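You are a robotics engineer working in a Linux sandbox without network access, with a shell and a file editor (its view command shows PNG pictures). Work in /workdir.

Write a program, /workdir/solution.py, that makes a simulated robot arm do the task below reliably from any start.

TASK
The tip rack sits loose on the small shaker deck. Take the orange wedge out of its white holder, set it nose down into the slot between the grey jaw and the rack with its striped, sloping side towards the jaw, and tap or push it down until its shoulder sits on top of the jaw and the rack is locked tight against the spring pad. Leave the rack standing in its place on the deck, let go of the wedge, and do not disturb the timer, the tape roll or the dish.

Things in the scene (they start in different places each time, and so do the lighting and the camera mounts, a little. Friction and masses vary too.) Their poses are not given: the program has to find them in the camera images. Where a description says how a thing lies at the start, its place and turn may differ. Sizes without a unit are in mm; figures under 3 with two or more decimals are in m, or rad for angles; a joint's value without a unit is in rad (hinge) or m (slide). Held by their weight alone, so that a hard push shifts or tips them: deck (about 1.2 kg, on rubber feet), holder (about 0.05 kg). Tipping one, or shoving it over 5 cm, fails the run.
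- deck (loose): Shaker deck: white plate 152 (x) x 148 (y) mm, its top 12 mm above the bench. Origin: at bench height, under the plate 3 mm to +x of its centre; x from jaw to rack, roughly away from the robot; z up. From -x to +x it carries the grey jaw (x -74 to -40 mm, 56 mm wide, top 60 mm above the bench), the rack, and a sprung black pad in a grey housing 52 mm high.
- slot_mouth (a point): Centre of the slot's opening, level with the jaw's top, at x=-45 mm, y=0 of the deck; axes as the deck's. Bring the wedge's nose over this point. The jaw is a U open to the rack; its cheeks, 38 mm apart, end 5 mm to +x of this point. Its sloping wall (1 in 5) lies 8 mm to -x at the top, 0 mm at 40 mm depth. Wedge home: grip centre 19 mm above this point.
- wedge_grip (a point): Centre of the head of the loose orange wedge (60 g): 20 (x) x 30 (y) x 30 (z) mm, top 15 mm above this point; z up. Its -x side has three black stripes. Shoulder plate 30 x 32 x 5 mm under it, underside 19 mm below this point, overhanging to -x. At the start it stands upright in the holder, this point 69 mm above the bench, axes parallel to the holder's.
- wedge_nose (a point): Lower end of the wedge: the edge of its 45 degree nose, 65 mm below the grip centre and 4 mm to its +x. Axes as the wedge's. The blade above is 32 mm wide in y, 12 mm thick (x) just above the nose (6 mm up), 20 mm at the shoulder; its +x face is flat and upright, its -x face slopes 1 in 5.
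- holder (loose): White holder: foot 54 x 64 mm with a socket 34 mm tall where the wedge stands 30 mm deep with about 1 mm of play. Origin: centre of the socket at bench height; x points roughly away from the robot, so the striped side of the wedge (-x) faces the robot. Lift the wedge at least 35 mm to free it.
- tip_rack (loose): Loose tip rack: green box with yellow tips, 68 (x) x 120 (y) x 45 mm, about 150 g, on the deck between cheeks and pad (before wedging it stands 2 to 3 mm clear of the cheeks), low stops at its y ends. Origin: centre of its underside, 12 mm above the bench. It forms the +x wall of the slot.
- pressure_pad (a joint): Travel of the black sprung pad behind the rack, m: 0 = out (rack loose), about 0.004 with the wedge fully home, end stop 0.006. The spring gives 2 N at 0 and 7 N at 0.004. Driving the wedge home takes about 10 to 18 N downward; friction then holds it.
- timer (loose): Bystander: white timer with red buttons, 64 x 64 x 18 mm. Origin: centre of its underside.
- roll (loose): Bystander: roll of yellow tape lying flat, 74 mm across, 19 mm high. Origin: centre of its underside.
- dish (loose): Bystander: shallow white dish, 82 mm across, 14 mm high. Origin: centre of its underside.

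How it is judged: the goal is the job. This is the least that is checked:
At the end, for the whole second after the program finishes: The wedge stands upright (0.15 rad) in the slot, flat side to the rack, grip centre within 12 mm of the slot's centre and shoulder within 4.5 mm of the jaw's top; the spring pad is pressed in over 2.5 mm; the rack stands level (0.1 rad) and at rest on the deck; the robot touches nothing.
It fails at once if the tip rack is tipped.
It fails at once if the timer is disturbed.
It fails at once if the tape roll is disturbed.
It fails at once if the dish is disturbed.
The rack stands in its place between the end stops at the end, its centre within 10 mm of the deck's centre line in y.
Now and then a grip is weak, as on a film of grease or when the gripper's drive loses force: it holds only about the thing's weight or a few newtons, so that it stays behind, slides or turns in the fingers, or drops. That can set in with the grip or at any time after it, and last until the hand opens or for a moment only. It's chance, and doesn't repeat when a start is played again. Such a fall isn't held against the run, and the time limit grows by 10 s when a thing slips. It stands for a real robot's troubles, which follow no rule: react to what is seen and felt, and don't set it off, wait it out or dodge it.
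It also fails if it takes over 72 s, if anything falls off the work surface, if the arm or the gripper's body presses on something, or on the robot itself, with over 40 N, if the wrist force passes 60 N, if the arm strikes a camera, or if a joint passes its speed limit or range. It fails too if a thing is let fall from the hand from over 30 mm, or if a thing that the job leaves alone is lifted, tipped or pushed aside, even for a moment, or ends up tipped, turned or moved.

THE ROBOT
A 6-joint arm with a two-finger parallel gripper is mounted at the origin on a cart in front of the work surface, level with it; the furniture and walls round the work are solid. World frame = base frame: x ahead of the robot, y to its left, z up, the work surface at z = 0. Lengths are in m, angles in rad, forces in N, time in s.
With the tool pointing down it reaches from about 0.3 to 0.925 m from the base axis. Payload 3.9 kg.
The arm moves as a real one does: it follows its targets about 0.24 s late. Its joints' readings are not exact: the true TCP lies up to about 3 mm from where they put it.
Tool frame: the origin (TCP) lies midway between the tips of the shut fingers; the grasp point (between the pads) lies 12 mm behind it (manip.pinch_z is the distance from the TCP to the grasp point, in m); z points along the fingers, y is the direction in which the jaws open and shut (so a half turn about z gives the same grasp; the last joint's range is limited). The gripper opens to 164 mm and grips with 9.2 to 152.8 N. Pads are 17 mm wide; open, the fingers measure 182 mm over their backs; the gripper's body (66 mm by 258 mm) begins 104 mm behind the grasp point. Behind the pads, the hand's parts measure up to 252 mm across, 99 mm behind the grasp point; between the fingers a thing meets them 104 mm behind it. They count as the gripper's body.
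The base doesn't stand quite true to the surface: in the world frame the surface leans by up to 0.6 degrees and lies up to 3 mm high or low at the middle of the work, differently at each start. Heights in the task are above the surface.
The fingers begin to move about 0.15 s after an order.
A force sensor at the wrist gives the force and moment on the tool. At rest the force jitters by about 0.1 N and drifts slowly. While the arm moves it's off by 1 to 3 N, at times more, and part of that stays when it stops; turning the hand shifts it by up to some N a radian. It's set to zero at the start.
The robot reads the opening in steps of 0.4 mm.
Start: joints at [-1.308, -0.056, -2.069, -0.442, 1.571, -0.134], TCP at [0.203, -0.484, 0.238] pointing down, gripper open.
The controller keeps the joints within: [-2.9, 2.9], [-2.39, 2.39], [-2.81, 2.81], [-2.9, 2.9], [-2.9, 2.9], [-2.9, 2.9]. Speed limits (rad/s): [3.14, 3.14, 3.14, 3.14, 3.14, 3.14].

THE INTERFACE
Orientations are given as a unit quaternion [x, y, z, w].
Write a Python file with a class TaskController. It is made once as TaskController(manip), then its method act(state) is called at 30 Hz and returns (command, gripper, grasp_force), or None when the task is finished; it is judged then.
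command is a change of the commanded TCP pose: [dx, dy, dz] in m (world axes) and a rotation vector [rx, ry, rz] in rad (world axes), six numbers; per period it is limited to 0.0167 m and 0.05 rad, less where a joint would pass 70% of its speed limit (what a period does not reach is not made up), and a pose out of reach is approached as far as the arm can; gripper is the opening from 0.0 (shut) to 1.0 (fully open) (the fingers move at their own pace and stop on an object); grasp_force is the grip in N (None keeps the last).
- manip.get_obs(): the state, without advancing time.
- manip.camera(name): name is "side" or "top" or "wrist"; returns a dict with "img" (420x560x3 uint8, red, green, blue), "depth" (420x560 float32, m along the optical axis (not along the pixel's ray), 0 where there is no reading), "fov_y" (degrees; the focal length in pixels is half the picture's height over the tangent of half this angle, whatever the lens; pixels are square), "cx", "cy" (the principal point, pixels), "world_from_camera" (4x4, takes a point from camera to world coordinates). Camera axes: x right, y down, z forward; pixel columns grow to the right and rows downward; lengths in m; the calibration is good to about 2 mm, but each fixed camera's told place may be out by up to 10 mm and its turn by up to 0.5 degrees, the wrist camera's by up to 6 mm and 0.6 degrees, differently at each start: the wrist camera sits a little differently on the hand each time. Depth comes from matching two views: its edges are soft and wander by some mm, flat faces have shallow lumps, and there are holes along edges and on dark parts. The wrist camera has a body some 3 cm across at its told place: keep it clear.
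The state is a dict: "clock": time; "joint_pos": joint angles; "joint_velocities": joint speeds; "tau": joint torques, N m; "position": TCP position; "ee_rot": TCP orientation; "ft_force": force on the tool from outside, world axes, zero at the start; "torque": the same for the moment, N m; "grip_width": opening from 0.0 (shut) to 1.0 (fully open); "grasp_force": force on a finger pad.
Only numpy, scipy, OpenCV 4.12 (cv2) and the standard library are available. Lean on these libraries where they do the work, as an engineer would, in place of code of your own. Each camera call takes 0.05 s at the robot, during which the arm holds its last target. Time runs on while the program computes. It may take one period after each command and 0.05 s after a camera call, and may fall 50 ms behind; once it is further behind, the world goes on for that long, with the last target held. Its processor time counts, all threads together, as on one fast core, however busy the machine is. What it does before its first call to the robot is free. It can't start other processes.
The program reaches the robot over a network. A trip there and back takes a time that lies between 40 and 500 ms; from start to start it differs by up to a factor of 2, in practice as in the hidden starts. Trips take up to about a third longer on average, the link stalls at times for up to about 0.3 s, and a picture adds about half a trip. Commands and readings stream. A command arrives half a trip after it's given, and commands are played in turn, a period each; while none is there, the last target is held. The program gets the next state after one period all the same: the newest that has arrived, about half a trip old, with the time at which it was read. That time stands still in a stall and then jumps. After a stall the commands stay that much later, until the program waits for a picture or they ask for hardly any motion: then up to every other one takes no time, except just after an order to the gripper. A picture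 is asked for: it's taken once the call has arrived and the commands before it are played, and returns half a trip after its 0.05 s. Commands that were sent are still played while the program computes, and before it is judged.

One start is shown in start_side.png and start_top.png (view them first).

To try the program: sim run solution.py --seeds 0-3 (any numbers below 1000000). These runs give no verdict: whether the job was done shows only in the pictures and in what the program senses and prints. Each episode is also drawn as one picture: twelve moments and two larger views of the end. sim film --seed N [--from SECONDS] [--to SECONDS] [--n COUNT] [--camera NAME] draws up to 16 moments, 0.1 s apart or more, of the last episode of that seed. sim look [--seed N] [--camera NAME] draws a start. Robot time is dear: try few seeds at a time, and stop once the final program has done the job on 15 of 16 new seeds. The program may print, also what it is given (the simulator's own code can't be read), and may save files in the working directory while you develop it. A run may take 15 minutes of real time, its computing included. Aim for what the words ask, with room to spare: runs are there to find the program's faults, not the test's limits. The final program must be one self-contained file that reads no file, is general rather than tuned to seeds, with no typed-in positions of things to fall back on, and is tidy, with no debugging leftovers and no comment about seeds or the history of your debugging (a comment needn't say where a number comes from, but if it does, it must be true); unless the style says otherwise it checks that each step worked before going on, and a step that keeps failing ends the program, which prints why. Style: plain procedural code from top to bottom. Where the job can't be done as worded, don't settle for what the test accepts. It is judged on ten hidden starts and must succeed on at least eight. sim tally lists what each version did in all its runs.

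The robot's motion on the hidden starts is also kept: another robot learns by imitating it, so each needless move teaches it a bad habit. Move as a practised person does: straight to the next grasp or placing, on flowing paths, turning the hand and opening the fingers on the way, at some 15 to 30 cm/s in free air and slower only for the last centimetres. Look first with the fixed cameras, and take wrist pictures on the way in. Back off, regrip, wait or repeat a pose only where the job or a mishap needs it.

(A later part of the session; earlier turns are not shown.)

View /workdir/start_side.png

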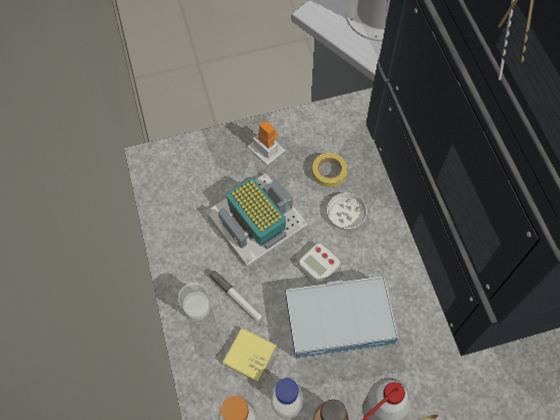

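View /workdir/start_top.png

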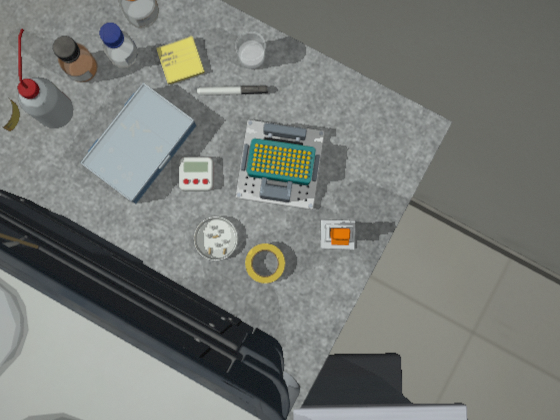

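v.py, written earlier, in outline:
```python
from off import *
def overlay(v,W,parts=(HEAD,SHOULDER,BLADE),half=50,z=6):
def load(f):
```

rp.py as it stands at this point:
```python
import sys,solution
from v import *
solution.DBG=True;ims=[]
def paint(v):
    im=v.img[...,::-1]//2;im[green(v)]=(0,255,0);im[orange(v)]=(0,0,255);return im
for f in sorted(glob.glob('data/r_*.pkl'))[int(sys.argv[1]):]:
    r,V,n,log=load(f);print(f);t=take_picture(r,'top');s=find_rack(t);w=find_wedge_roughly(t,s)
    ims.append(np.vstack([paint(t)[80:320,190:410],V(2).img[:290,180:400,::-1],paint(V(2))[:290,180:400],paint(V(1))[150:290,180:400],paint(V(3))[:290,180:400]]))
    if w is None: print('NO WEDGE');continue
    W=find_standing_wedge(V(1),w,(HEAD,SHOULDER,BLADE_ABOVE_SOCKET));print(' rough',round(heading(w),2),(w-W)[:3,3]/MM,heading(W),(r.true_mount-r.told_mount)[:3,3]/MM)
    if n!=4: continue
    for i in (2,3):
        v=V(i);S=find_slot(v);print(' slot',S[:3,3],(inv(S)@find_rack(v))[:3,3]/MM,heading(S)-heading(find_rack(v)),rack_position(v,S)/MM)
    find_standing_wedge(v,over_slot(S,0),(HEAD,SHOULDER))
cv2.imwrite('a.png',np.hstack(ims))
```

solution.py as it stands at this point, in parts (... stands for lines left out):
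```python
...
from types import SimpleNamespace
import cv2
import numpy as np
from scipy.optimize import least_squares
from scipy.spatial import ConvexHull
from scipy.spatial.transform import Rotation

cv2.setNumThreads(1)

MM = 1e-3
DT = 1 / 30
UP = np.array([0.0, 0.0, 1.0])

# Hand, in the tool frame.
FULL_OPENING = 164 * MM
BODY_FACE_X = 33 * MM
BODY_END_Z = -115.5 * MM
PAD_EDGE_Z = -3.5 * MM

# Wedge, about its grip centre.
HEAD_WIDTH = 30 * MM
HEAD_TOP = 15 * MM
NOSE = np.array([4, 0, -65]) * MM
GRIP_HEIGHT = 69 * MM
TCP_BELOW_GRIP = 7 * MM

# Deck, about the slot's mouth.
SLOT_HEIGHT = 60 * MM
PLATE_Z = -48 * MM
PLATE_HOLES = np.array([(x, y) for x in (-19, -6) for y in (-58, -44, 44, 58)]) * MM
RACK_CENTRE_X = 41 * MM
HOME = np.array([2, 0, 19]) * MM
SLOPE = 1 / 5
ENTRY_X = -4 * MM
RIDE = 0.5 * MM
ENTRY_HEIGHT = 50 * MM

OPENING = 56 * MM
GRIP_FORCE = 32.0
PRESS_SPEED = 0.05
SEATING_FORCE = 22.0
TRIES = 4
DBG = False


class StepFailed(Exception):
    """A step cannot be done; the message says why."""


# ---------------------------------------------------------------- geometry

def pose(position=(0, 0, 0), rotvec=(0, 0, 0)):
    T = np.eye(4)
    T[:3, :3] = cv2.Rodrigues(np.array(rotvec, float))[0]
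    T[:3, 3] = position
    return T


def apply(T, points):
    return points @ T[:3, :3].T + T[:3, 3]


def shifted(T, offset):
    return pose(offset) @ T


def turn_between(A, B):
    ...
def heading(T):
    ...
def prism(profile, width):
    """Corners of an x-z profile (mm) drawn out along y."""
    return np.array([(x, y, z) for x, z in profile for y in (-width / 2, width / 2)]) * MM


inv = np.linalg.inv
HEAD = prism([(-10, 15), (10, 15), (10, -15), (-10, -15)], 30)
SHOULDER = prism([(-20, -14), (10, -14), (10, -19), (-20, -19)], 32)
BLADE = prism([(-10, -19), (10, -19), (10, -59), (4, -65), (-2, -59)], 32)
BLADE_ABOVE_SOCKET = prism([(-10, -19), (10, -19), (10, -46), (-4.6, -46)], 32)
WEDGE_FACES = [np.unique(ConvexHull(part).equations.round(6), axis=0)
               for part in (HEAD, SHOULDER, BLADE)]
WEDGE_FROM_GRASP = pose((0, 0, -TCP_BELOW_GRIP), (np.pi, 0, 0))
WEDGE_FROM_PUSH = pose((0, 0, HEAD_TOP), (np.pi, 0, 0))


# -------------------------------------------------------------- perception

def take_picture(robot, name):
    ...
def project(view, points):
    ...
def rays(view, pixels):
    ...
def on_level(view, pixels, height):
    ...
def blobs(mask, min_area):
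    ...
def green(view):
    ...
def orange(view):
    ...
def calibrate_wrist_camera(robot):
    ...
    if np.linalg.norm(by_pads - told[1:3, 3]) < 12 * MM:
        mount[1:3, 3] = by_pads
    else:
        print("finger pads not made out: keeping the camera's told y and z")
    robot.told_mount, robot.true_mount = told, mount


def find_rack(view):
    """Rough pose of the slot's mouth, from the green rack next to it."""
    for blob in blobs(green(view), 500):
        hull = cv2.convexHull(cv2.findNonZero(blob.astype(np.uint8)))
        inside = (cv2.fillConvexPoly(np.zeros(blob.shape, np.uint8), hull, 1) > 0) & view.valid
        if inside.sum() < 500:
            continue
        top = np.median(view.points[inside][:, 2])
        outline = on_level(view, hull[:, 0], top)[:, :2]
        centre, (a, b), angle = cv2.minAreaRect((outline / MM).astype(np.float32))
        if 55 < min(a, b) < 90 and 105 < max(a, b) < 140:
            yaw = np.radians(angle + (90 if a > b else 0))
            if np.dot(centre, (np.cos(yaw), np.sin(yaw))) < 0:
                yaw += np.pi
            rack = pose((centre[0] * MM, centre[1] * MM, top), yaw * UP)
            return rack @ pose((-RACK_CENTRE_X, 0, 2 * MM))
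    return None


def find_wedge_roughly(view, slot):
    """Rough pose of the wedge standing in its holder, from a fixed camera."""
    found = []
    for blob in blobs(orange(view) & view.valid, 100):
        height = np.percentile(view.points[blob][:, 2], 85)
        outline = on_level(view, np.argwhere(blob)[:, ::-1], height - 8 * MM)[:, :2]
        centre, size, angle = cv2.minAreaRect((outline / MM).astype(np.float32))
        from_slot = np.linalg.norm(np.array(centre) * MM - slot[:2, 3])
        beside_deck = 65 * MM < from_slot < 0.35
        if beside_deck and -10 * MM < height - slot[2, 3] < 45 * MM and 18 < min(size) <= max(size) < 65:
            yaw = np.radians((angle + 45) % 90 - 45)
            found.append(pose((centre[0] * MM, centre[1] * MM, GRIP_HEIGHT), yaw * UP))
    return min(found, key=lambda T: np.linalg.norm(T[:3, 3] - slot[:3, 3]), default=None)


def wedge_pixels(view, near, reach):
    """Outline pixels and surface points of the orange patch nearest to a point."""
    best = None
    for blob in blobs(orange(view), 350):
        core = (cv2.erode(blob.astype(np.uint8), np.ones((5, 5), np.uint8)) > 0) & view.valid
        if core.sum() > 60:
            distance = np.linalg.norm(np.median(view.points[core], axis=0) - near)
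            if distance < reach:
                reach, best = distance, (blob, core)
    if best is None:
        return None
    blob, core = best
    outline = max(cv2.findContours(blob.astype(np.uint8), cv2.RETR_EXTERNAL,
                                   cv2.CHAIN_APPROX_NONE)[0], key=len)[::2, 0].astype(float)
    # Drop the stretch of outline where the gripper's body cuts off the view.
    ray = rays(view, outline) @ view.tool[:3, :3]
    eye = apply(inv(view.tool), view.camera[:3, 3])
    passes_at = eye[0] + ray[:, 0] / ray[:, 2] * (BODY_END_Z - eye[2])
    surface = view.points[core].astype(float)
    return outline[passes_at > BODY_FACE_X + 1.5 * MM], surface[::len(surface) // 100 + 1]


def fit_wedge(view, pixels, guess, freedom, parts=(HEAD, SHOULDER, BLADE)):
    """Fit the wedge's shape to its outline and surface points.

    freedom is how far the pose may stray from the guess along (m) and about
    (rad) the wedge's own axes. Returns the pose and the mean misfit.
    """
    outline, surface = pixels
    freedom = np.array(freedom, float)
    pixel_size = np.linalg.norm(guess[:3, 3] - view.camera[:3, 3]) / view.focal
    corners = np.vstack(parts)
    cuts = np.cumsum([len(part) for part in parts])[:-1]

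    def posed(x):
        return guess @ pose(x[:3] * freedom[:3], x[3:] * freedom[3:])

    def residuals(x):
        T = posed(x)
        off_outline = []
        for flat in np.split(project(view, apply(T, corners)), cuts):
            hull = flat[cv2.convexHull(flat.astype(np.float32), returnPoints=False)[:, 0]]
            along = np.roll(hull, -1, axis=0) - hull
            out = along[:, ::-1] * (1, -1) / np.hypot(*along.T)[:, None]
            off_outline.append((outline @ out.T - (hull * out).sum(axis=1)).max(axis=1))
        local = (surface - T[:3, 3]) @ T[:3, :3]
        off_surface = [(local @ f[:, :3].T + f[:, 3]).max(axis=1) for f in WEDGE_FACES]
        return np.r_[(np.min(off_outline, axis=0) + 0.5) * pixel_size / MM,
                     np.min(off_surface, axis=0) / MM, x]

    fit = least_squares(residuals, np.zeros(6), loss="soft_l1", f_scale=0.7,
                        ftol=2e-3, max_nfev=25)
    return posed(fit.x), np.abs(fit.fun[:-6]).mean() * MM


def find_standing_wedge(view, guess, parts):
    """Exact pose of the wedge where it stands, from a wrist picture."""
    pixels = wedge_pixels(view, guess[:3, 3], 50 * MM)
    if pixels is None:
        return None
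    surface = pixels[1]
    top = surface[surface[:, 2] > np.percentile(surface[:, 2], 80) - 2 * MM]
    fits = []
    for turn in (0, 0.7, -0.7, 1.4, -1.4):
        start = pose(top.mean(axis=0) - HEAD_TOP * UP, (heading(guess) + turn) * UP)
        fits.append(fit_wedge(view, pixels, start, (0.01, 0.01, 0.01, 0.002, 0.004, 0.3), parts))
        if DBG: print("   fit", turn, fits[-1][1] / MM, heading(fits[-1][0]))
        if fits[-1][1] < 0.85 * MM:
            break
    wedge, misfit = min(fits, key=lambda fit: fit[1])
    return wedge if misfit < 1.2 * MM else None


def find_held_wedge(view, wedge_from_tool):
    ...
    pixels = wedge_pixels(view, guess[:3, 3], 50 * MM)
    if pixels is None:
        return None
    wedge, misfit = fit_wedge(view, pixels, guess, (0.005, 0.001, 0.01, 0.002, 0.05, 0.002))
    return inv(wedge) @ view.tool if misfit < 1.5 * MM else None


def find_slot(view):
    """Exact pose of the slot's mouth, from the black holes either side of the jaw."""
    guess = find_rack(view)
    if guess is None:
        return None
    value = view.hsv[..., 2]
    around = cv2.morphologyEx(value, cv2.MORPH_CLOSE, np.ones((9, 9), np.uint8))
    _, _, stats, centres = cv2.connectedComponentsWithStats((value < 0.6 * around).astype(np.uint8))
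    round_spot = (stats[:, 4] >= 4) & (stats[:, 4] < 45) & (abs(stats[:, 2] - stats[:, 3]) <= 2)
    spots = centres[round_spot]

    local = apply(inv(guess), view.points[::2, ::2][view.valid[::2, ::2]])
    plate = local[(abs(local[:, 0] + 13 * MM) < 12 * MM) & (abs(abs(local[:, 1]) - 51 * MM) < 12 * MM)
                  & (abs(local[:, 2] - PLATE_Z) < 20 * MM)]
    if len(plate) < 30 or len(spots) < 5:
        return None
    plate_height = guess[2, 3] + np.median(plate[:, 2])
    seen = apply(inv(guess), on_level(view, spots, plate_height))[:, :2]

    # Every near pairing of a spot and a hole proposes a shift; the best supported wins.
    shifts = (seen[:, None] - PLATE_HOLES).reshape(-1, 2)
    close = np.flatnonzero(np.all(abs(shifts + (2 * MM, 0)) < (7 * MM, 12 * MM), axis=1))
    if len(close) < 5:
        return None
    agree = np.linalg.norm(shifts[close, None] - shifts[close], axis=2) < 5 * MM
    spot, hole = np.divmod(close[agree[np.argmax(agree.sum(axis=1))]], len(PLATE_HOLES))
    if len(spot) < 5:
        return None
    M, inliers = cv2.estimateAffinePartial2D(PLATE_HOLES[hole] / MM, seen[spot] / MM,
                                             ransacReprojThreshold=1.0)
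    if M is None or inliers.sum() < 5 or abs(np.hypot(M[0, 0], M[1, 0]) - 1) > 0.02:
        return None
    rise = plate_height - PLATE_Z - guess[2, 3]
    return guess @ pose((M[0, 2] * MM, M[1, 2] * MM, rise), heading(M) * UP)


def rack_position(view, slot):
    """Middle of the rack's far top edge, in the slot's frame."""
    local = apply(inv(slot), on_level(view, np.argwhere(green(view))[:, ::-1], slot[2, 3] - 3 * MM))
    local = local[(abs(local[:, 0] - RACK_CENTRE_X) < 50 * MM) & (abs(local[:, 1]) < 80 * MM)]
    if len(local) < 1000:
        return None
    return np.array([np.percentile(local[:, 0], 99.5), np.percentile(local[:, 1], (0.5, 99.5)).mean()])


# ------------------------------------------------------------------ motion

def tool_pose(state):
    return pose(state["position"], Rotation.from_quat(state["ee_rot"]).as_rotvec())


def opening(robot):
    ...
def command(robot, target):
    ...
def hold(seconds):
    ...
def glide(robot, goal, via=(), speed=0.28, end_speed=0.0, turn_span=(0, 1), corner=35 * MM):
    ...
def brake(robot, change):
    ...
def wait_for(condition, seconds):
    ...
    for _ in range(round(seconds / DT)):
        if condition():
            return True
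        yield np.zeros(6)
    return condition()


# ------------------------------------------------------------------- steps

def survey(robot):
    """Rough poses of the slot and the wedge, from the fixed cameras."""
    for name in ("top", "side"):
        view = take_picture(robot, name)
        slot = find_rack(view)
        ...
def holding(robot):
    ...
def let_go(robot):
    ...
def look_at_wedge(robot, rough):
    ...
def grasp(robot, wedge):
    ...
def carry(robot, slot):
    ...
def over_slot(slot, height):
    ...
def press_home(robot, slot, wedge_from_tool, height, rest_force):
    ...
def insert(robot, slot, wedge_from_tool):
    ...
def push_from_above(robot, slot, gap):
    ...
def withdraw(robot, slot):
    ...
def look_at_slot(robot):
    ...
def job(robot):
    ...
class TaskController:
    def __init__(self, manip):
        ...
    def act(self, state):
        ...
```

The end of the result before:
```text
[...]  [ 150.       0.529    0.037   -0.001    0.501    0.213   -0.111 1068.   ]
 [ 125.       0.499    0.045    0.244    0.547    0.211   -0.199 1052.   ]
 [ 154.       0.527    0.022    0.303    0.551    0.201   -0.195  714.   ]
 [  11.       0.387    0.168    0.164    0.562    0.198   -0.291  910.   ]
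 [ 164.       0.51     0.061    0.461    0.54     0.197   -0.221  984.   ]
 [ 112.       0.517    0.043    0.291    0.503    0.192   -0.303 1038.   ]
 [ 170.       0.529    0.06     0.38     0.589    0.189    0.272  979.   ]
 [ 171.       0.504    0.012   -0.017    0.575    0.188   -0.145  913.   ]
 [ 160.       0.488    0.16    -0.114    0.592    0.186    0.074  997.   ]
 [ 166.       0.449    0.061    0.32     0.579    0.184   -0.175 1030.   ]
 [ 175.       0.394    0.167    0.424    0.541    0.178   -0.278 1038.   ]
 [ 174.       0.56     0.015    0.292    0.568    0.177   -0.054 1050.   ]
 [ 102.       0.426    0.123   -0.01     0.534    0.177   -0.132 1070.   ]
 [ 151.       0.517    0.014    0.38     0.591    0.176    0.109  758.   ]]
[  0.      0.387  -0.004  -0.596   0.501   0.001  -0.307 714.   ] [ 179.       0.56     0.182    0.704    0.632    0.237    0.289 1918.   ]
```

```bash
cd /workdir; cp solution.py old1.py; python3 - <<'E'
s=open('solution.py').read()
def rep(a,b):
    global s
    assert s.count(a)==1,a
    s=s.replace(a,b)
def between(a,b,new):
    global s
    i=s.index(a);j=s.index(b,i);s=s[:i]+new+s[j:]
between("# Hand, in the tool frame.","class StepFailed",'''# Hand, in the tool frame.
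FULL_OPENING = 164 * MM
BODY_FACE_X = 33 * MM
BODY_END_Z = -115.5 * MM
PAD_HALF_WIDTH = 8.5 * MM
PAD_EDGE_Z = -3.5 * MM
PINCH_Z = 11.5 * MM

# Arm: TCP to wrist centre, wrist centre to joint 4, and the wrist's offset to the left.
TOOL_LENGTH = 0.3053
WRIST_LINK = 0.2227
WRIST_OFFSET = 0.0702

# Wedge, about its grip centre.
HEAD_WIDTH = 30 * MM
HEAD_TOP = 15 * MM
HOLDER_RIM_DEPTH = 35 * MM
GRIP_ABOVE_BENCH = 69 * MM

# Deck, about the slot's mouth.
SLOT_ABOVE_BENCH = 60 * MM
PLATE_Z = -48 * MM
PLATE_HOLES = np.array([(x, y) for x in (-19, -6) for y in (-58, -44, 44, 58)]) * MM
RACK_TOP_Z = -3 * MM
LOOSE_RACK_X = 7 * MM
HOME = np.array([2, 0, 19]) * MM
SLOPE = 1 / 5

# How the job is done.
OPENING = 56 * MM
GRIP_FORCE = 32.0
PINCH_ABOVE_GRIP = 4.5 * MM
ENTRY_X = -4 * MM
ENTRY_HEIGHT = 50 * MM
PRESS_SPEED = 0.05
SEATING_FORCE = 22.0
LEANS = np.radians([0, 5, -5, 10, -10, 15, 20, 25, 30, 35, 40])
MAX_LOOK_LEAN = np.radians(20)
WANTED_CLEARANCE = 35 * MM
TRIES = 4

# Floor plan of the tall obstacles.
MAP_CELL = 5 * MM
MAP_EDGES = np.arange(-1.0, 1.2, MAP_CELL)


''')
between("BLADE_ABOVE_SOCKET =","WEDGE_FACES","")
between("WEDGE_FROM_GRASP =","\n\n# ----",'''
# Points on the hand (tool frame), and spheres along the wrist (back, left, radius).
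HAND_POINTS = np.array([(x, y, z) for x in (-33, 33) for y in np.linspace(-129, 129, 13)
                        for z in (-110, -200)] + [(90, 0, -240)]) * MM
WRIST_SPHERES = np.array([(0, 0, 42), (50, 0, 33), (90, 0, 33), (130, 0, 33), (170, 3, 20),
                          (195, 3, 20), (220, 3, 20), (245, 3, 20), (223, -45, 48),
                          (223, -100, 48), (290, -70, 45), (350, -70, 45)]) * MM


def wedge_from_grasp(lean):
    """Tool pose for holding the head, with the hand leaning towards the flat side."""
    return pose(PINCH_ABOVE_GRIP * UP, (0, lean, 0)) @ pose(-PINCH_Z * UP, (np.pi, 0, 0))


def wedge_from_push(lean):
    """Tool pose with the shut fingertips resting on top of the head."""
    T = wedge_from_grasp(lean)
    T[2, 3] = HEAD_TOP + PAD_HALF_WIDTH * abs(np.sin(lean))
    return T
''')
between("def find_rack","def find_wedge_roughly",'''def find_rack(view):
    """Pose of the middle of the rack's top edge on the jaw's side, axes as the deck's."""
    for blob in blobs(green(view), 500):
        hull = cv2.convexHull(cv2.findNonZero(blob.astype(np.uint8)))
        inside = (cv2.fillConvexPoly(np.zeros(blob.shape, np.uint8), hull, 1) > 0) & view.valid
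        if inside.sum() < 500:
            continue
        top = np.median(view.points[inside][:, 2])
        outline = on_level(view, hull[:, 0], top)[:, :2]
        centre, (a, b), angle = cv2.minAreaRect((outline / MM).astype(np.float32))
        if 55 < min(a, b) < 95 and 105 < max(a, b) < 140:
            yaw = np.radians(angle + (90 if a > b else 0))
            if np.dot(centre, (np.cos(yaw), np.sin(yaw))) < 0:
                yaw += np.pi
            middle = pose((centre[0] * MM, centre[1] * MM, top), yaw * UP)
            return middle @ pose((-min(a, b) / 2 * MM, 0, 0))
    return None


def slot_beside(rack):
    return rack @ pose((-LOOSE_RACK_X, 0, -RACK_TOP_Z))


''')
rep("GRIP_HEIGHT), yaw","GRIP_ABOVE_BENCH), yaw")
rep("def wedge_pixels(",'''def map_obstacles(view):
    """Floor plan holding each place's distance from the walls and tall furniture."""
    tall = view.points[view.valid & (view.points[..., 2] > 0.12)]
    counts = np.histogram2d(tall[:, 0], tall[:, 1], bins=(MAP_EDGES, MAP_EDGES))[0]
    # An upright face piles points into its cells; stray points off its edges do not.
    free = (counts < 8).astype(np.uint8)
    return cv2.distanceTransform(free, cv2.DIST_L2, 5) * MAP_CELL


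def wedge_pixels(''')
between("def find_standing_wedge","def find_slot",'''def best_fit(view, pixels, starts, freedom, parts=(HEAD, SHOULDER, BLADE)):
    """The wedge's pose fitted from the first good start; None if no fit is close."""
    fits = []
    for start in starts:
        fits.append(fit_wedge(view, pixels, start, freedom, parts))
        if fits[-1][1] < 0.85 * MM:
            break
    wedge, misfit = min(fits, key=lambda fit: fit[1])
    return wedge if misfit < 1.4 * MM else None


def find_standing_wedge(view, guess, rack_top=None):
    """Exact pose of the wedge standing in its holder or, given rack_top, in the slot."""
    pixels = wedge_pixels(view, guess[:3, 3], 50 * MM)
    if pixels is None:
        return None
    surface = pixels[1]
    top = surface[surface[:, 2] > np.percentile(surface[:, 2], 85) - 2 * MM]
    centre = top.mean(axis=0) - HEAD_TOP * UP

    # The blade shows only down to the rim in front of it.
    if rack_top is None:
        rim_x, rim_z = 12.5, -HOLDER_RIM_DEPTH / MM
    else:
        rim_x, rim_z = 10, np.clip((rack_top - centre[2]) / MM, -59, -20)
    blade = prism([(-10, -19), (10, -19), (rim_x, rim_z), (-10 - SLOPE * (rim_z + 19), rim_z)], 32)

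    starts = [pose(centre, yaw * UP) for yaw in (heading(guess), 0.6, -0.6)]
    wedge = best_fit(view, pixels, starts, (0.01, 0.01, 0.01, 0.002, 0.004, 0.3),
                     (HEAD, SHOULDER, blade))
    upright = wedge is not None and wedge[2, 2] > np.cos(0.25) and wedge[0, 0] > 0
    return wedge if upright else None


def find_held_wedge(view, wedge_from_tool):
    """Pose of the tool in the wedge's frame, as the wedge now sits in the fingers."""
    guess = view.tool @ inv(wedge_from_tool)
    pixels = wedge_pixels(view, guess[:3, 3], 50 * MM)
    if pixels is None:
        return None
    starts = [guess @ pose(-slide * UP, (0, turn, 0))
              for turn in (0, 0.35, -0.35) for slide in (0, 14 * MM)]
    wedge = best_fit(view, pixels, starts, (0.005, 0.001, 0.01, 0.002, 0.05, 0.002))
    return None if wedge is None else inv(wedge) @ view.tool


''')
rep("def fit_wedge(view, pixels, guess, freedom, parts=(HEAD, SHOULDER, BLADE)):","def fit_wedge(view, pixels, guess, freedom, parts):")
rep('''def find_slot(view):''','''def find_slot(view, rack):''')
rep('''    guess = find_rack(view)
    if guess is None:
        return None
''','''    guess = slot_beside(rack)
''')
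rep('''(abs(local[:, 0] + 13 * MM) < 12 * MM) & (abs(abs(local[:, 1]) - 51 * MM) < 12 * MM)
                  & (abs(local[:, 2] - PLATE_Z) < 20 * MM)]''','''np.all(abs(np.c_[local[:, 0], abs(local[:, 1]), local[:, 2]]
                             - (-22 * MM, 51 * MM, PLATE_Z)) < (9 * MM, 14 * MM, 10 * MM), axis=1)]''')
rep("len(spots) < 5","len(spots) < 3")
rep("len(close) < 5","len(close) < 3")
rep("    if len(spot) < 5:\n","    if len(spot) < 3 or np.ptp(PLATE_HOLES[hole, 1]) < 80 * MM:\n")
rep("inliers.sum() < 5 or","inliers.sum() < 3 or")
between("def rack_position","# -----------------------------------------------------------------"," ")
s=s.replace("\n # ------","\n# ------")
between("def glide","def brake",'''def route(start, goal, via=(), turn_span=(0, 1), corner=35 * MM):
    """A smooth path between two poses that rounds the corners at the via points.

    The hand turns during turn_span, given as shares of the path's length.
    Returns the length and a function from an array of distances to poses.
    """
    knots = np.array([start[:3, 3], *via, goal[:3, 3]])
    path = [knots[:1]]
    t = np.linspace(0, 1, 24)[:, None]
    for before, knot, after in zip(knots, knots[1:], knots[2:]):
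        a, b = (knot + (p - knot) * min(0.8, corner / (np.linalg.norm(p - knot) + 1e-9))
                for p in (before, after))
        path.append((1 - t) ** 2 * a + 2 * t * (1 - t) * knot + t ** 2 * b)
    path = np.vstack(path + [knots[-1:]])
    arc = np.r_[0, np.cumsum(np.linalg.norm(np.diff(path, axis=0), axis=1))]
    length = arc[-1] + 1e-6
    turn = turn_between(start, goal)

    def poses_at(distances):
        share = np.interp(distances / length, turn_span, (0, 1))[:, None]
        poses = np.tile(np.eye(4), (len(distances), 1, 1))
        turned = Rotation.from_rotvec(turn * share ** 2 * (3 - 2 * share))
        poses[:, :3, :3] = turned.as_matrix() @ start[:3, :3]
        poses[:, :3, 3] = np.transpose([np.interp(distances, arc, axis) for axis in path.T])
        return poses

    return length, poses_at


def glide(robot, goal, speed, via=(), turn_span=(0, 1), corner=35 * MM, end_speed=0.0):
    """Follow a route from the commanded pose, easing in and out."""
    length, poses_at = route(robot.target, goal, via, turn_span, corner)
    angle = np.linalg.norm(turn_between(robot.target, goal))
    speed = min(speed, 0.75 * np.ptp(turn_span) * length / (angle + 1e-6))
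    accel = 3 * speed
    distances, v = [0.0], 0.0
    while distances[-1] < length:
        left = length - distances[-1]
        v = min(v + accel * DT, speed, np.sqrt(end_speed ** 2 + 1.5 * accel * left))
        distances.append(distances[-1] + v * DT)
    for target in poses_at(np.array(distances[1:])):
        yield command(robot, target)


''')
between("# ------------------------------------------------------------------- steps","class TaskController",'''# ---------------------------------------------------------------- planning

def clearance(floor_plan, tools):
    """Least distance from the hand and wrist to a tall obstacle, over some tool poses."""
    tools = np.asarray(tools)
    hand = HAND_POINTS @ tools[:, :3, :3].transpose(0, 2, 1) + tools[:, None, :3, 3]
    axis = tools[:, :3, 2]
    wrist = tools[:, :3, 3] - TOOL_LENGTH * axis
    base_angle = (np.arctan2(wrist[:, 1], wrist[:, 0])
                  - np.arcsin(WRIST_OFFSET / np.hypot(wrist[:, 0], wrist[:, 1])))
    left = np.c_[-np.sin(base_angle), np.cos(base_angle), np.zeros(len(tools))]
    back = np.cross(left, axis)
    back /= np.linalg.norm(back, axis=1, keepdims=True)
    spheres = wrist[:, None] + WRIST_SPHERES[:, :2] @ np.stack([back, left], axis=1)

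    cells = (np.concatenate([hand, spheres], axis=1)[..., :2] - MAP_EDGES[0]) / MAP_CELL
    cells = np.clip(cells.astype(int), 0, len(floor_plan) - 1)
    radii = np.r_[np.zeros(len(HAND_POINTS)), WRIST_SPHERES[:, 2]]
    return (floor_plan[cells[..., 0], cells[..., 1]] - radii).min()


def over_wedge(wedge, lean):
    """Tool pose from which the wedge is looked at and approached."""
    return wedge @ wedge_from_grasp(lean) @ pose((-6 * MM, 0, -72 * MM))


def before_slot(slot, lean):
    """Tool pose with the held wedge clear of the jaw and the deck in the camera's view."""
    return slot @ pose((-13 * MM, 0, 90 * MM)) @ wedge_from_grasp(min(lean, MAX_LOOK_LEAN))


def over_slot(slot, height):
    """Wedge pose on the way in, with the shoulder a given height above the jaw.

    It lies a little towards the jaw, so that the wedge rides on the slope.
    """
    x = np.clip(HOME[0] - SLOPE * height, ENTRY_X, HOME[0]) - 0.5 * MM
    return slot @ pose((x, 0, HOME[2] + height))


def first_clear(options, room_for):
    """The first option with the wanted clearance, or else with about the most."""
    rooms = np.array([room_for(option) for option in options])
    if rooms.max() < 5 * MM:
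        raise StepFailed("there is no room for the arm between the furniture")
    return options[np.argmax(rooms >= min(WANTED_CLEARANCE, rooms.max() - 2 * MM))]


def choose_lean(floor_plan, wedge, slot):
    """The least lean of the hand that keeps it and the arm clear all through the job."""
    def room_for(lean):
        hold_at = wedge_from_grasp(lean)
        length, poses_at = route(wedge @ hold_at, before_slot(slot, lean))
        return clearance(floor_plan, [over_wedge(wedge, lean), over_slot(slot, 0) @ hold_at,
                                      *poses_at(np.linspace(0, length, 8))])

    return first_clear(LEANS, room_for)


def choose_way_in(floor_plan, start, goal):
    """Via point for the flight to the wedge: on the straight line, or swung outwards."""
    on_line = 0.3 * start[:3, 3] + 0.7 * goal[:3, 3]
    outwards = np.r_[on_line[:2], 0] / np.linalg.norm(on_line[:2])

    def room_for(via):
        length, poses_at = route(start, goal, [via], (0, 0.9), corner=1.0)
        return clearance(floor_plan, poses_at(np.linspace(0, length, 40)))

    return first_clear([on_line + swing * outwards for swing in (0, 0.04, 0.08, 0.12)], room_for)


# ------------------------------------------------------------------- steps

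def survey(robot):
    """Rough poses of the slot and the wedge, and the floor plan, from a fixed camera."""
    for name in ("top", "side"):
        view = take_picture(robot, name)
        rack = find_rack(view)
        if rack is None:
            continue
        slot = slot_beside(rack)
        wedge = find_wedge_roughly(view, slot)
        if wedge is not None:
            slot[2, 3] = SLOT_ABOVE_BENCH
            return slot, wedge, map_obstacles(view)
    raise StepFailed("the fixed cameras do not show the rack and the wedge")


def look(robot, find, complaint):
    """Take wrist pictures until find() makes something of one."""
    for _ in range(TRIES):
        found = find(take_picture(robot, "wrist"))
        if found is not None:
            return found
        yield from hold(0.2)
    raise StepFailed(complaint)


def look_at_holder(robot, guess):
    return (yield from look(robot, lambda view: find_standing_wedge(view, guess),
                            "the wedge is not seen standing in its holder"))


def look_at_deck(robot):
    """A wrist picture, and the poses of the slot and the rack in it."""
    def find(view):
        rack = find_rack(view)
        slot = None if rack is None else find_slot(view, rack)
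        return None if slot is None else (view, slot, rack)

    return (yield from look(robot, find, "the wrist camera does not show the deck"))


def holding(robot):
    return abs(opening(robot) - HEAD_WIDTH) < 4 * MM


def let_go(robot):
    robot.opening = OPENING
    if not (yield from wait_for(lambda: opening(robot) > HEAD_WIDTH + 3 * MM, 2.5)):
        raise StepFailed("the fingers do not open")


def grasp(robot, wedge, lean):
    """Come down round the wedge's head and shut the fingers; returns whether it is held."""
    upright = pose(wedge[:3, 3], heading(wedge) * UP)
    goal = upright @ wedge_from_grasp(lean)
    yield from glide(robot, goal, 0.17, via=[apply(goal, -35 * MM * UP)], turn_span=(0, 0.7))
    robot.opening = 0.0
    yield from wait_for(lambda: opening(robot) < HEAD_WIDTH + 2 * MM, 2.0)
    return holding(robot)


def carry(robot, goal):
    """Lift the wedge out of the holder and bring it over; returns whether it is still held."""
    lifted = np.r_[robot.target[:2, 3], goal[2, 3] + 10 * MM]
    for change in glide(robot, goal, 0.2, via=[lifted], turn_span=(0.4, 1)):
        yield change
        if not holding(robot):
            yield from brake(robot, change)
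            return False
    return True


def press_home(robot, slot, wedge_from_tool, height, rest_force, gripped):
    """Push the wedge down the jaw's slope until its shoulder bears on the jaw.

    The readings come late, so the force is bounded by how far the command may
    lead the measured height. Sideways the hand gives way to the slot.
    """
    home_z = (over_slot(slot, 0) @ wedge_from_tool)[2, 3]
    sidestep = np.zeros(3)
    speed, stalled = PRESS_SPEED, 0.0
    while stalled < 1.0:
        force = (robot.state["ft_force"] - rest_force) @ slot[:3, :3]
        reached = robot.state["position"][2] - home_z
        if force[2] > SEATING_FORCE or reached < -3.5 * MM or (gripped and not holding(robot)):
            return
        lead = 3.8 * MM + 0.5 * max(reached - 1 * MM, 0)
        room = max(height - (reached - lead), 0)
        speed = min(PRESS_SPEED, speed + 0.2 * DT, room / 0.15)
        height -= speed * DT
        stalled = stalled + DT if speed < 1 * MM else 0.0
        side_load = force[:2] - np.clip(force[:2], -2.5, 2.5)
        sidestep[:2] = np.clip(sidestep[:2] + 0.2 * MM * side_load * DT, -3 * MM, 3 * MM)
        yield command(robot, over_slot(slot, height) @ pose(sidestep) @ wedge_from_tool)


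def insert(robot, floor_plan, lean):
    """See how the wedge sits in the fingers, set it into the slot and press it home."""
    view, slot, _ = yield from look_at_deck(robot)
    if not holding(robot):
        return slot
    wedge_from_tool = find_held_wedge(view, wedge_from_grasp(lean))
    if wedge_from_tool is None:
        wedge_from_tool = yield from look(
            robot, lambda view: find_held_wedge(view, wedge_from_grasp(lean)),
            "the wedge cannot be made out in the fingers")
    entry = over_slot(slot, ENTRY_HEIGHT) @ wedge_from_tool
    if clearance(floor_plan, [entry]) < 0:
        raise StepFailed("the wedge has turned too far in the fingers for the arm to set it in")

    rest_force = robot.state["ft_force"].copy()
    yield from glide(robot, entry, 0.1, via=[entry[:3, 3] + 12 * MM * UP], turn_span=(0, 0.8),
                     end_speed=PRESS_SPEED)
    yield from press_home(robot, slot, wedge_from_tool, ENTRY_HEIGHT, rest_force, gripped=True)
    return slot


def push_from_above(robot, slot, gap, lean):
    """Drive a wedge that stands proud home with the shut fingertips."""
    robot.opening = 0.0
    if not (yield from wait_for(lambda: opening(robot) < HEAD_WIDTH, 2.0)):
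        raise StepFailed("the fingers do not shut")
    rest_force = robot.state["ft_force"].copy()
    wedge_from_tool = wedge_from_push(min(lean, MAX_LOOK_LEAN))
    height = gap + 8 * MM
    start = over_slot(slot, height) @ wedge_from_tool
    yield from glide(robot, start, 0.1, via=[start[:3, 3] + 10 * MM * UP], end_speed=0.03)
    yield from press_home(robot, slot, wedge_from_tool, height, rest_force, gripped=False)


def withdraw(robot, slot, lean):
    """Rise clear of the wedge, to where the wrist camera sees the whole deck."""
    away = shifted(before_slot(slot, lean), slot[:3, :3] @ (-6 * MM, 0, 8 * MM))
    rise = min(45 * MM, max(away[2, 3] - robot.target[2, 3], 0))
    yield from glide(robot, away, 0.18, via=[robot.target[:3, 3] + rise * UP], turn_span=(0.4, 1))


# --------------------------------------------------------------------- job

def job(robot):
    slot, wedge, floor_plan = survey(robot)
    calibrate_wrist_camera(robot)
    lean = choose_lean(floor_plan, wedge, slot)

    # Fly in over the wedge.
    robot.opening = OPENING
    hover = over_wedge(wedge, lean)
    via = choose_way_in(floor_plan, robot.target, hover)
    yield from glide(robot, hover, 0.28, via=[via], turn_span=(0, 0.9), corner=1.0)

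    # Take it out of the holder and bring it to the slot.
    for _ in range(TRIES):
        wedge = yield from look_at_holder(robot, wedge)
        slot[2, 3] = wedge[2, 3] - GRIP_ABOVE_BENCH + SLOT_ABOVE_BENCH
        if (yield from grasp(robot, wedge, lean)):
            if (yield from carry(robot, before_slot(slot, lean))):
                break
        print("the wedge slipped from the fingers: looking for it in the holder")
        yield from let_go(robot)
        yield from glide(robot, over_wedge(wedge, lean), 0.2)
    else:
        raise StepFailed("the wedge keeps slipping from the fingers")

    # Press it home and let go.
    slot = yield from insert(robot, floor_plan, lean)
    yield from let_go(robot)

    # Check the result, and push on if the wedge stands proud.
    for _ in range(TRIES):
        yield from withdraw(robot, slot, lean)
        view, slot, rack = yield from look_at_deck(robot)

        def find(view):
            return find_standing_wedge(view, over_slot(slot, 0), slot[2, 3] + RACK_TOP_Z)

        wedge = find(view)
        if wedge is None:
            wedge = yield from look(robot, find, "the wedge is not seen standing in the slot")
        dx, dy, gap = (inv(slot) @ wedge)[:3, 3] - HOME
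        rack_x, rack_y = (inv(slot) @ rack)[:2, 3] - (LOOSE_RACK_X, 0)
        print(f"shoulder {gap / MM:.1f} mm above the jaw, wedge {np.hypot(dx, dy) / MM:.1f} mm off "
              f"centre; rack {rack_x / MM:.1f} mm towards the pad, {rack_y / MM:.1f} mm to the side")
        if np.hypot(dx, dy) > 12 * MM or abs(rack_y) > 10 * MM:
            raise StepFailed("the wedge or the rack is out of place")
        if gap < 1.5 * MM:
            if rack_x < 3 * MM:
                raise StepFailed("the wedge is down but the rack is not pressed against the pad")
            print("done: the wedge is home and the rack is locked")
            return
        yield from push_from_above(robot, slot, gap, lean)
    raise StepFailed("the wedge does not go home")


''')
open('solution.py','w').write(s)
E
cat > rp.py <<'E'
import sys,solution
from v import *
ims=[];D=np.load('dist.npy')
ofit=solution.fit_wedge
def fw(*a):
    o=ofit(*a);print('      misfit %.2f'%(o[1]/MM));return o
for n_,f in enumerate(sorted(glob.glob('data/r_*.pkl'))[int(sys.argv[1]):]):
    r,V,n,log=load(f);t0=time.process_time();s,w,fp=survey(r);lean=choose_lean(fp,w,s);via=choose_way_in(fp,log[0][1],over_wedge(w,lean))
    print(f,'lean',np.degrees(lean),via,'room0',clearance(fp,[w@wedge_from_grasp(0)]),clearance(fp,[before_slot(s,0),over_slot(s,0)@wedge_from_grasp(0)]),'t',round(time.process_time()-t0,3))
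    if n_<8: ims.append(cv2.resize(((fp[220:380,150:290]==0)*255).astype('u1')[::-1,::-1],None,fx=3,fy=3,interpolation=0))
    W=find_standing_wedge(V(1),w);print('   W',W[:3,3],turn_between(np.eye(4),W))
    if len(log)<250: continue
    for i in (n-2,n-1):
        v=V(i);k=find_rack(v);S=find_slot(v,k);print('   slot',S[:3,3],(inv(S)@k)[:3,3]/MM,end='')
        if i==n-2:
            print(find_held_wedge(v,wedge_from_grasp(0))[:3,3]/MM,[(lambda x:None if x is None else (x[:3,3]/MM).round(1))(find_held_wedge(v,p@wedge_from_grasp(0))) for p in (pose((0,0,-.018)),pose((0,0,0),(0,.4,0)),pose((0,0,-.01),(0,-.4,0)))])
    print((inv(S)@find_standing_wedge(v,over_slot(S,0),S[2,3]-.003))[:3,3]/MM)
im=np.vstack([np.hstack(ims[:4]),np.hstack(ims[4:])]);cv2.imwrite('a.png',im)
r,V,n,log=load(sorted(glob.glob('data/r_*.pkl'))[1]);s,w,fp=survey(r)
for d in D:
    w=pose((d[1],d[2],.069),d[3]*UP);s=pose((d[4],d[5],.06),d[6]*UP);lean=choose_lean(fp,w,s);G=wedge_from_grasp
    via=choose_way_in(fp,log[0][1],over_wedge(w,lean));sw=np.linalg.norm(via-.3*log[0][1][:3,3]-.7*over_wedge(w,lean)[:3,3])
    if lean or sw>.01: print(int(d[0]),np.degrees(lean).round(),round(sw,2),[round(clearance(fp,x)*1e3) for l in (0,lean) for x in ([w@G(l)],[before_slot(s,l)],[over_slot(s,0)@G(l)])])
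E
OMP_NUM_THREADS=1 python3 rp.py 0
```

View /workdir/a.png

```text
data/r_1799216903427.pkl lean 0.0 [ 0.4015 -0.0887  0.1652] room0 0.07795349836349487 0.050937995314598083 t 0.053
   W [0.5073 0.0669 0.0687] [ 0.0005 -0.0055  0.2017]
   slot [0.6066 0.0463 0.0598] [ 7.952   0.2428 -2.8024][ 0.5189  0.0669 -5.6122] [array([ 0.5,  0.1, -5.6]), array([ 0.5,  0.1, -5.6]), array([ 0.5,  0.1, -5.6])]
   slot [0.6063 0.0461 0.0593] [12.4172  0.1951 -2.6967][ 2.3016 -0.6644 18.3849]
data/r_1799216906632.pkl lean 0.0 [ 0.3691 -0.1093  0.1652] room0 0.08196898877620697 0.07398448884487152 t 0.038
   W [0.4466 0.0437 0.0692] [-0.0069 -0.0258 -0.4636]
   slot [0.6084 0.0387 0.0605] [ 7.988   1.4549 -2.0799][-0.1613  0.1162 -5.9057] [array([-0.2,  0.1, -5.9]), array([-0.2,  0.1, -5.9]), array([-0.2,  0.1, -5.9])]
   slot [0.6081 0.0386 0.0605] [12.7421  1.5055 -2.4264][ 1.7193  0.869  18.3258]
data/r_1799217028405.pkl lean 0.0 [ 0.4064 -0.0806  0.1652] room0 0.05393799722194671 0.0818914845585823 t 0.033
   W [0.5058 0.0981 0.0652] [ 0.0004 -0.0372  0.0192]
   slot [0.602  0.0697 0.058 ] [ 7.2931  0.0419 -1.8173][ 1.014  -0.195  -5.2064] [array([ 1. , -0.2, -5.2]), array([ 1. , -0.2, -5.2]), array([ 1. , -0.2, -5.2])]
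   slot [0.6019 0.0696 0.0577] [12.1923 -0.3802 -1.5769][ 0.9844  0.2247 18.6325]
data/r_1799217031108.pkl lean 20.0 [ 0.3841 -0.0263  0.1641] room0 0.009999999329447746 0.02899999499320984 t 0.088
   W [0.4545 0.1684 0.0656] [-0.0007 -0.0003 -0.0534]
   slot [0.5861 0.2183 0.0576] [ 7.1453 -0.2267 -2.3894][ 0.6052 -0.1697 -6.184 ] [array([ 0.6, -0.2, -6.2]), array([ 0.6, -0.2, -6.2]), array([ 0.6, -0.2, -6.2])]
   slot [0.586  0.2182 0.0575] [13.1072 -0.4733 -2.3025][ 1.6796  0.3714 18.485 ]
data/r_1799217035718.pkl lean 10.0 [ 0.4443 -0.0964  0.1653] room0 0.0958759742975235 0.019953496307134628 t 0.038
   W [0.5582 0.0647 0.0705] [-0.0002 -0.0029 -0.0058]
   slot [0.5439 0.2077 0.0624] [ 7.5279 -0.2001 -2.3646][ 0.5545 -0.1438 -6.2088] [array([ 0.6, -0.2, -6.2]), array([ 0.6, -0.1, -6.2]), array([ 0.5, -0.2, -6.2])]
   slot [0.5438 0.2077 0.0623] [12.5663  0.2206 -2.343 ][ 2.0221  0.9631 18.5606]
data/r_1799217041148.pkl lean 0.0 [ 0.4154 -0.0642  0.1652] room0 0.04590699404478073 0.09684497445821762 t 0.045
   W [0.5125 0.1088 0.0647] [-0.0007 -0.0065 -0.2402]
   slot [0.6009 0.0811 0.0566] [ 7.0437  0.9794 -2.0647][ 1.0991 -0.0987 -6.1568] [array([ 1.1, -0.1, -6.2]), array([ 1.1, -0.1, -6.2]), array([ 1.1, -0.1, -6.2])]
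   slot [0.6007 0.0812 0.0564] [11.6326  0.7595 -2.038 ][ 1.6395 -0.0648 18.7246]
data/r_1799217063039.pkl lean 0.0 [ 0.3611 -0.0571  0.1653] room0 0.04098449602723121 0.0748759838938713 t 0.05
   W [0.4382 0.1234 0.0676] [-0.0013 -0.014  -0.1053]
   slot [0.5441 0.0739 0.0594] [ 7.2486  1.7394 -1.8231][ 0.9192 -0.1704 -5.9283] [array([ 0.9, -0.2, -6. ]), array([ 0.9, -0.2, -5.9]), array([ 0.9, -0.2, -5.9])]
   slot [0.5439 0.074  0.0592] [12.1933  1.4118 -1.9161][ 1.43   -0.1089 18.5878]
data/r_1799217067207.pkl lean 0.0 [ 0.3854 -0.04    0.1652] room0 0.028937994986772537 0.07893798500299454 t 0.056
   W [0.4758 0.1591 0.0718] [ 0.0087 -0.0182  0.6288]
   slot [0.579  0.0071 0.0631] [ 7.5272  0.9254 -2.7409][ 0.2143 -0.2737 -5.1992] [array([ 0.2, -0.3, -5.2]), array([ 0.2, -0.3, -5.2]), array([ 0.2, -0.3, -5.2])]
   slot [0.5789 0.0069 0.063 ] [12.6494  0.7696 -2.8443][ 2.2151  0.2492 17.935 ]
data/r_1799217070278.pkl lean 0.0 [ 0.3962 -0.121   0.1652] room0 0.09499999463558197 0.07990698516368866 t 0.071
   W [0.4809 0.0214 0.0667] [-0.0009 -0.0017 -0.5336]
data/r_1799217079847.pkl lean 10.0 [ 0.3772 -0.0603  0.1652] room0 0.03795349925756454 0.03992249399423599 t 0.053
   W [0.4554 0.1243 0.0666] [-0.001 -0.029 -0.074]
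   slot [0.5669 0.17   0.0578] [ 7.2487  0.5472 -2.253 ][ 0.7663 -0.1096 -5.7741] [array([ 0.8, -0.1, -5.8]), array([ 0.8, -0.1, -5.8]), array([ 0.8, -0.1, -5.8])]
   slot [0.5662 0.1697 0.0576] [12.6943  0.4419 -2.0976][ 1.9698 -0.6664 18.7193]
data/r_1799217289104.pkl lean 0.0 [ 0.3962 -0.121   0.1652] room0 0.09499999463558197 0.07990698516368866 t 0.051
   W [0.4804 0.0217 0.0668] [-0.008  -0.0292 -0.5641]
   slot [0.6039 0.0753 0.0572] [ 7.9749  2.0426 -2.455 ][ 0.7416 -0.081  -5.8078] [array([ 0.7, -0.1, -5.8]), array([ 0.8, -0.1, -5.8]), array([ 0.8, -0.1, -5.8])]
   slot [0.6032 0.0751 0.0571] [12.8552  2.2144 -2.3978][ 2.0934 -0.6479 18.9196]
data/r_1799217289437.pkl lean 5.0 [ 0.4155 -0.0337  0.1654] room0 0.02996899515390396 0.0748759838938713 t 0.04
   W [0.516  0.1541 0.0685] [-0.0013 -0.0301 -0.1006]
   slot [0.5962 0.1157 0.06  ] [ 7.8019 -1.2726 -2.5572][ 0.3505 -0.1777 -5.3199] [array([ 0.3, -0.2, -5.3]), array([ 0.4, -0.2, -5.3]), array([ 0.3, -0.2, -5.3])]
   slot [0.5959 0.1156 0.0594] [12.3374 -1.1381 -2.1235][ 2.0785  0.3199 18.9178]
data/r_1799217301918.pkl lean 0.0 [ 0.4039 -0.088   0.1651] room0 0.06689148724079132 0.08389148861169815 t 0.043
   W [0.4952 0.0757 0.0668] [ 0.0036 -0.0318  0.2839]
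   slot [0.5958 0.0245 0.0575] [ 7.5018  2.1226 -2.097 ][ 0.7293 -0.4197 -5.459 ] [array([ 0.7, -0.4, -5.5]), array([ 0.7, -0.4, -5.5]), array([ 0.7, -0.4, -5.5])]
   slot [0.5956 0.0246 0.0576] [12.7147  2.3203 -2.3928][ 2.276  -0.7044 18.911 ]
data/r_1799217308646.pkl lean 10.0 [ 0.3949 -0.094   0.1652] room0 0.08098449140787124 0.006968998834490776 t 0.058
   W [0.4795 0.0636 0.0673] [-0.0006 -0.0222 -0.0379]
   slot [0.5204 0.2256 0.058 ] [ 7.4766 -1.2196 -1.4643][ 0.2513 -0.2319 -6.3108] [array([ 0.2, -0.2, -6.3]), array([ 0.3, -0.2, -6.3]), array([ 0.2, -0.2, -6.3])]
   slot [0.5203 0.2255 0.058 ] [11.9701 -0.8384 -1.4596][ 1.347   0.5958 19.2015]
data/r_1799217329207.pkl lean 0.0 [ 0.3766 -0.1071  0.1651] room0 0.08696899145841598 0.049999985396862026 t 0.03
   W [0.4641 0.0349 0.0707] [-0.0033 -0.0189 -0.4733]
   slot [0.5429 0.1459 0.0624] [ 8.1908  0.5221 -1.9575][ 1.1862 -0.0641 -4.4555] [array([ 1.2, -0.1, -4.5]), array([ 1.2, -0.1, -4.5]), array([ 1.2, -0.1, -4.5])]
   slot [0.543  0.1458 0.0624] [12.8513  0.5307 -2.067 ][ 1.4933 -0.0609 18.2221]
data/r_1799217338660.pkl lean 0.0 [ 0.4211 -0.0575  0.1653] room0 0.05398448884487152 0.0899224802851677 t 0.047
   W [0.534  0.1337 0.0705] [ 0.001  -0.0033  0.3003]
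   slot [0.628  0.0975 0.0622] [ 7.4633 -1.0856 -2.1246][ 0.9156 -0.0602 -5.5685] [array([ 0.9, -0.1, -5.6]), array([ 0.9, -0.1, -5.6]), array([ 0.9, -0.1, -5.6])]
   slot [0.6276 0.0975 0.0619] [13.0987 -1.1509 -1.9569][ 1.5431  0.2543 18.9895]
100 10.0 0.0 [32, 93, 82, 38, 55, 43]
102 10.0 0.0 [41, 28, 31, 44, 54, 64]
11 40.0 0.0 [-1, 29, 36, 36, 92, 55]
112 15.0 0.0 [91, 7, 15, 90, 50, 61]
116 15.0 0.0 [15, 69, 62, 26, 35, 28]
117 10.0 0.0 [16, 110, 98, 37, 75, 63]
119 20.0 0.0 [28, 59, 67, 42, 109, 93]
120 10.0 0.0 [33, 69, 78, 43, 95, 93]
125 10.0 0.0 [82, 16, 22, 95, 51, 61]
126 10.0 0.0 [20, 65, 60, 35, 43, 32]
135 20.0 0.0 [15, 90, 88, 43, 84, 70]
139 5.0 0.0 [35, 103, 93, 48, 88, 73]
141 15.0 0.0 [21, 82, 90, 40, 99, 88]
143 30.0 0.0 [5, 96, 105, 35, 65, 32]
144 5.0 0.0 [83, 35, 48, 93, 54, 64]
145 10.0 0.0 [23, 111, 99, 37, 80, 65]
15 25.0 0.0 [23, 8, 19, 36, 75, 100]
150 15.0 0.0 [93, -2, 7, 95, 40, 51]
152 5.0 0.0 [29, 82, 69, 40, 69, 55]
154 5.0 0.0 [103, 20, 29, 93, 36, 47]
158 5.0 0.0 [29, 98, 87, 47, 87, 73]
160 10.0 0.0 [26, 50, 61, 42, 75, 84]
164 10.0 0.0 [80, 20, 27, 84, 50, 61]
168 15.0 0.0 [28, 71, 80, 40, 90, 78]
169 10.0 0.0 [85, 24, 33, 90, 48, 50]
173 5.0 0.0 [94, 23, 30, 99, 36, 42]
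175 40.0 0.0 [0, 29, 35, 18, 90, 64]
178 25.0 0.0 [14, 100, 102, 31, 62, 44]
179 15.0 0.0 [16, 84, 92, 49, 95, 84]
```

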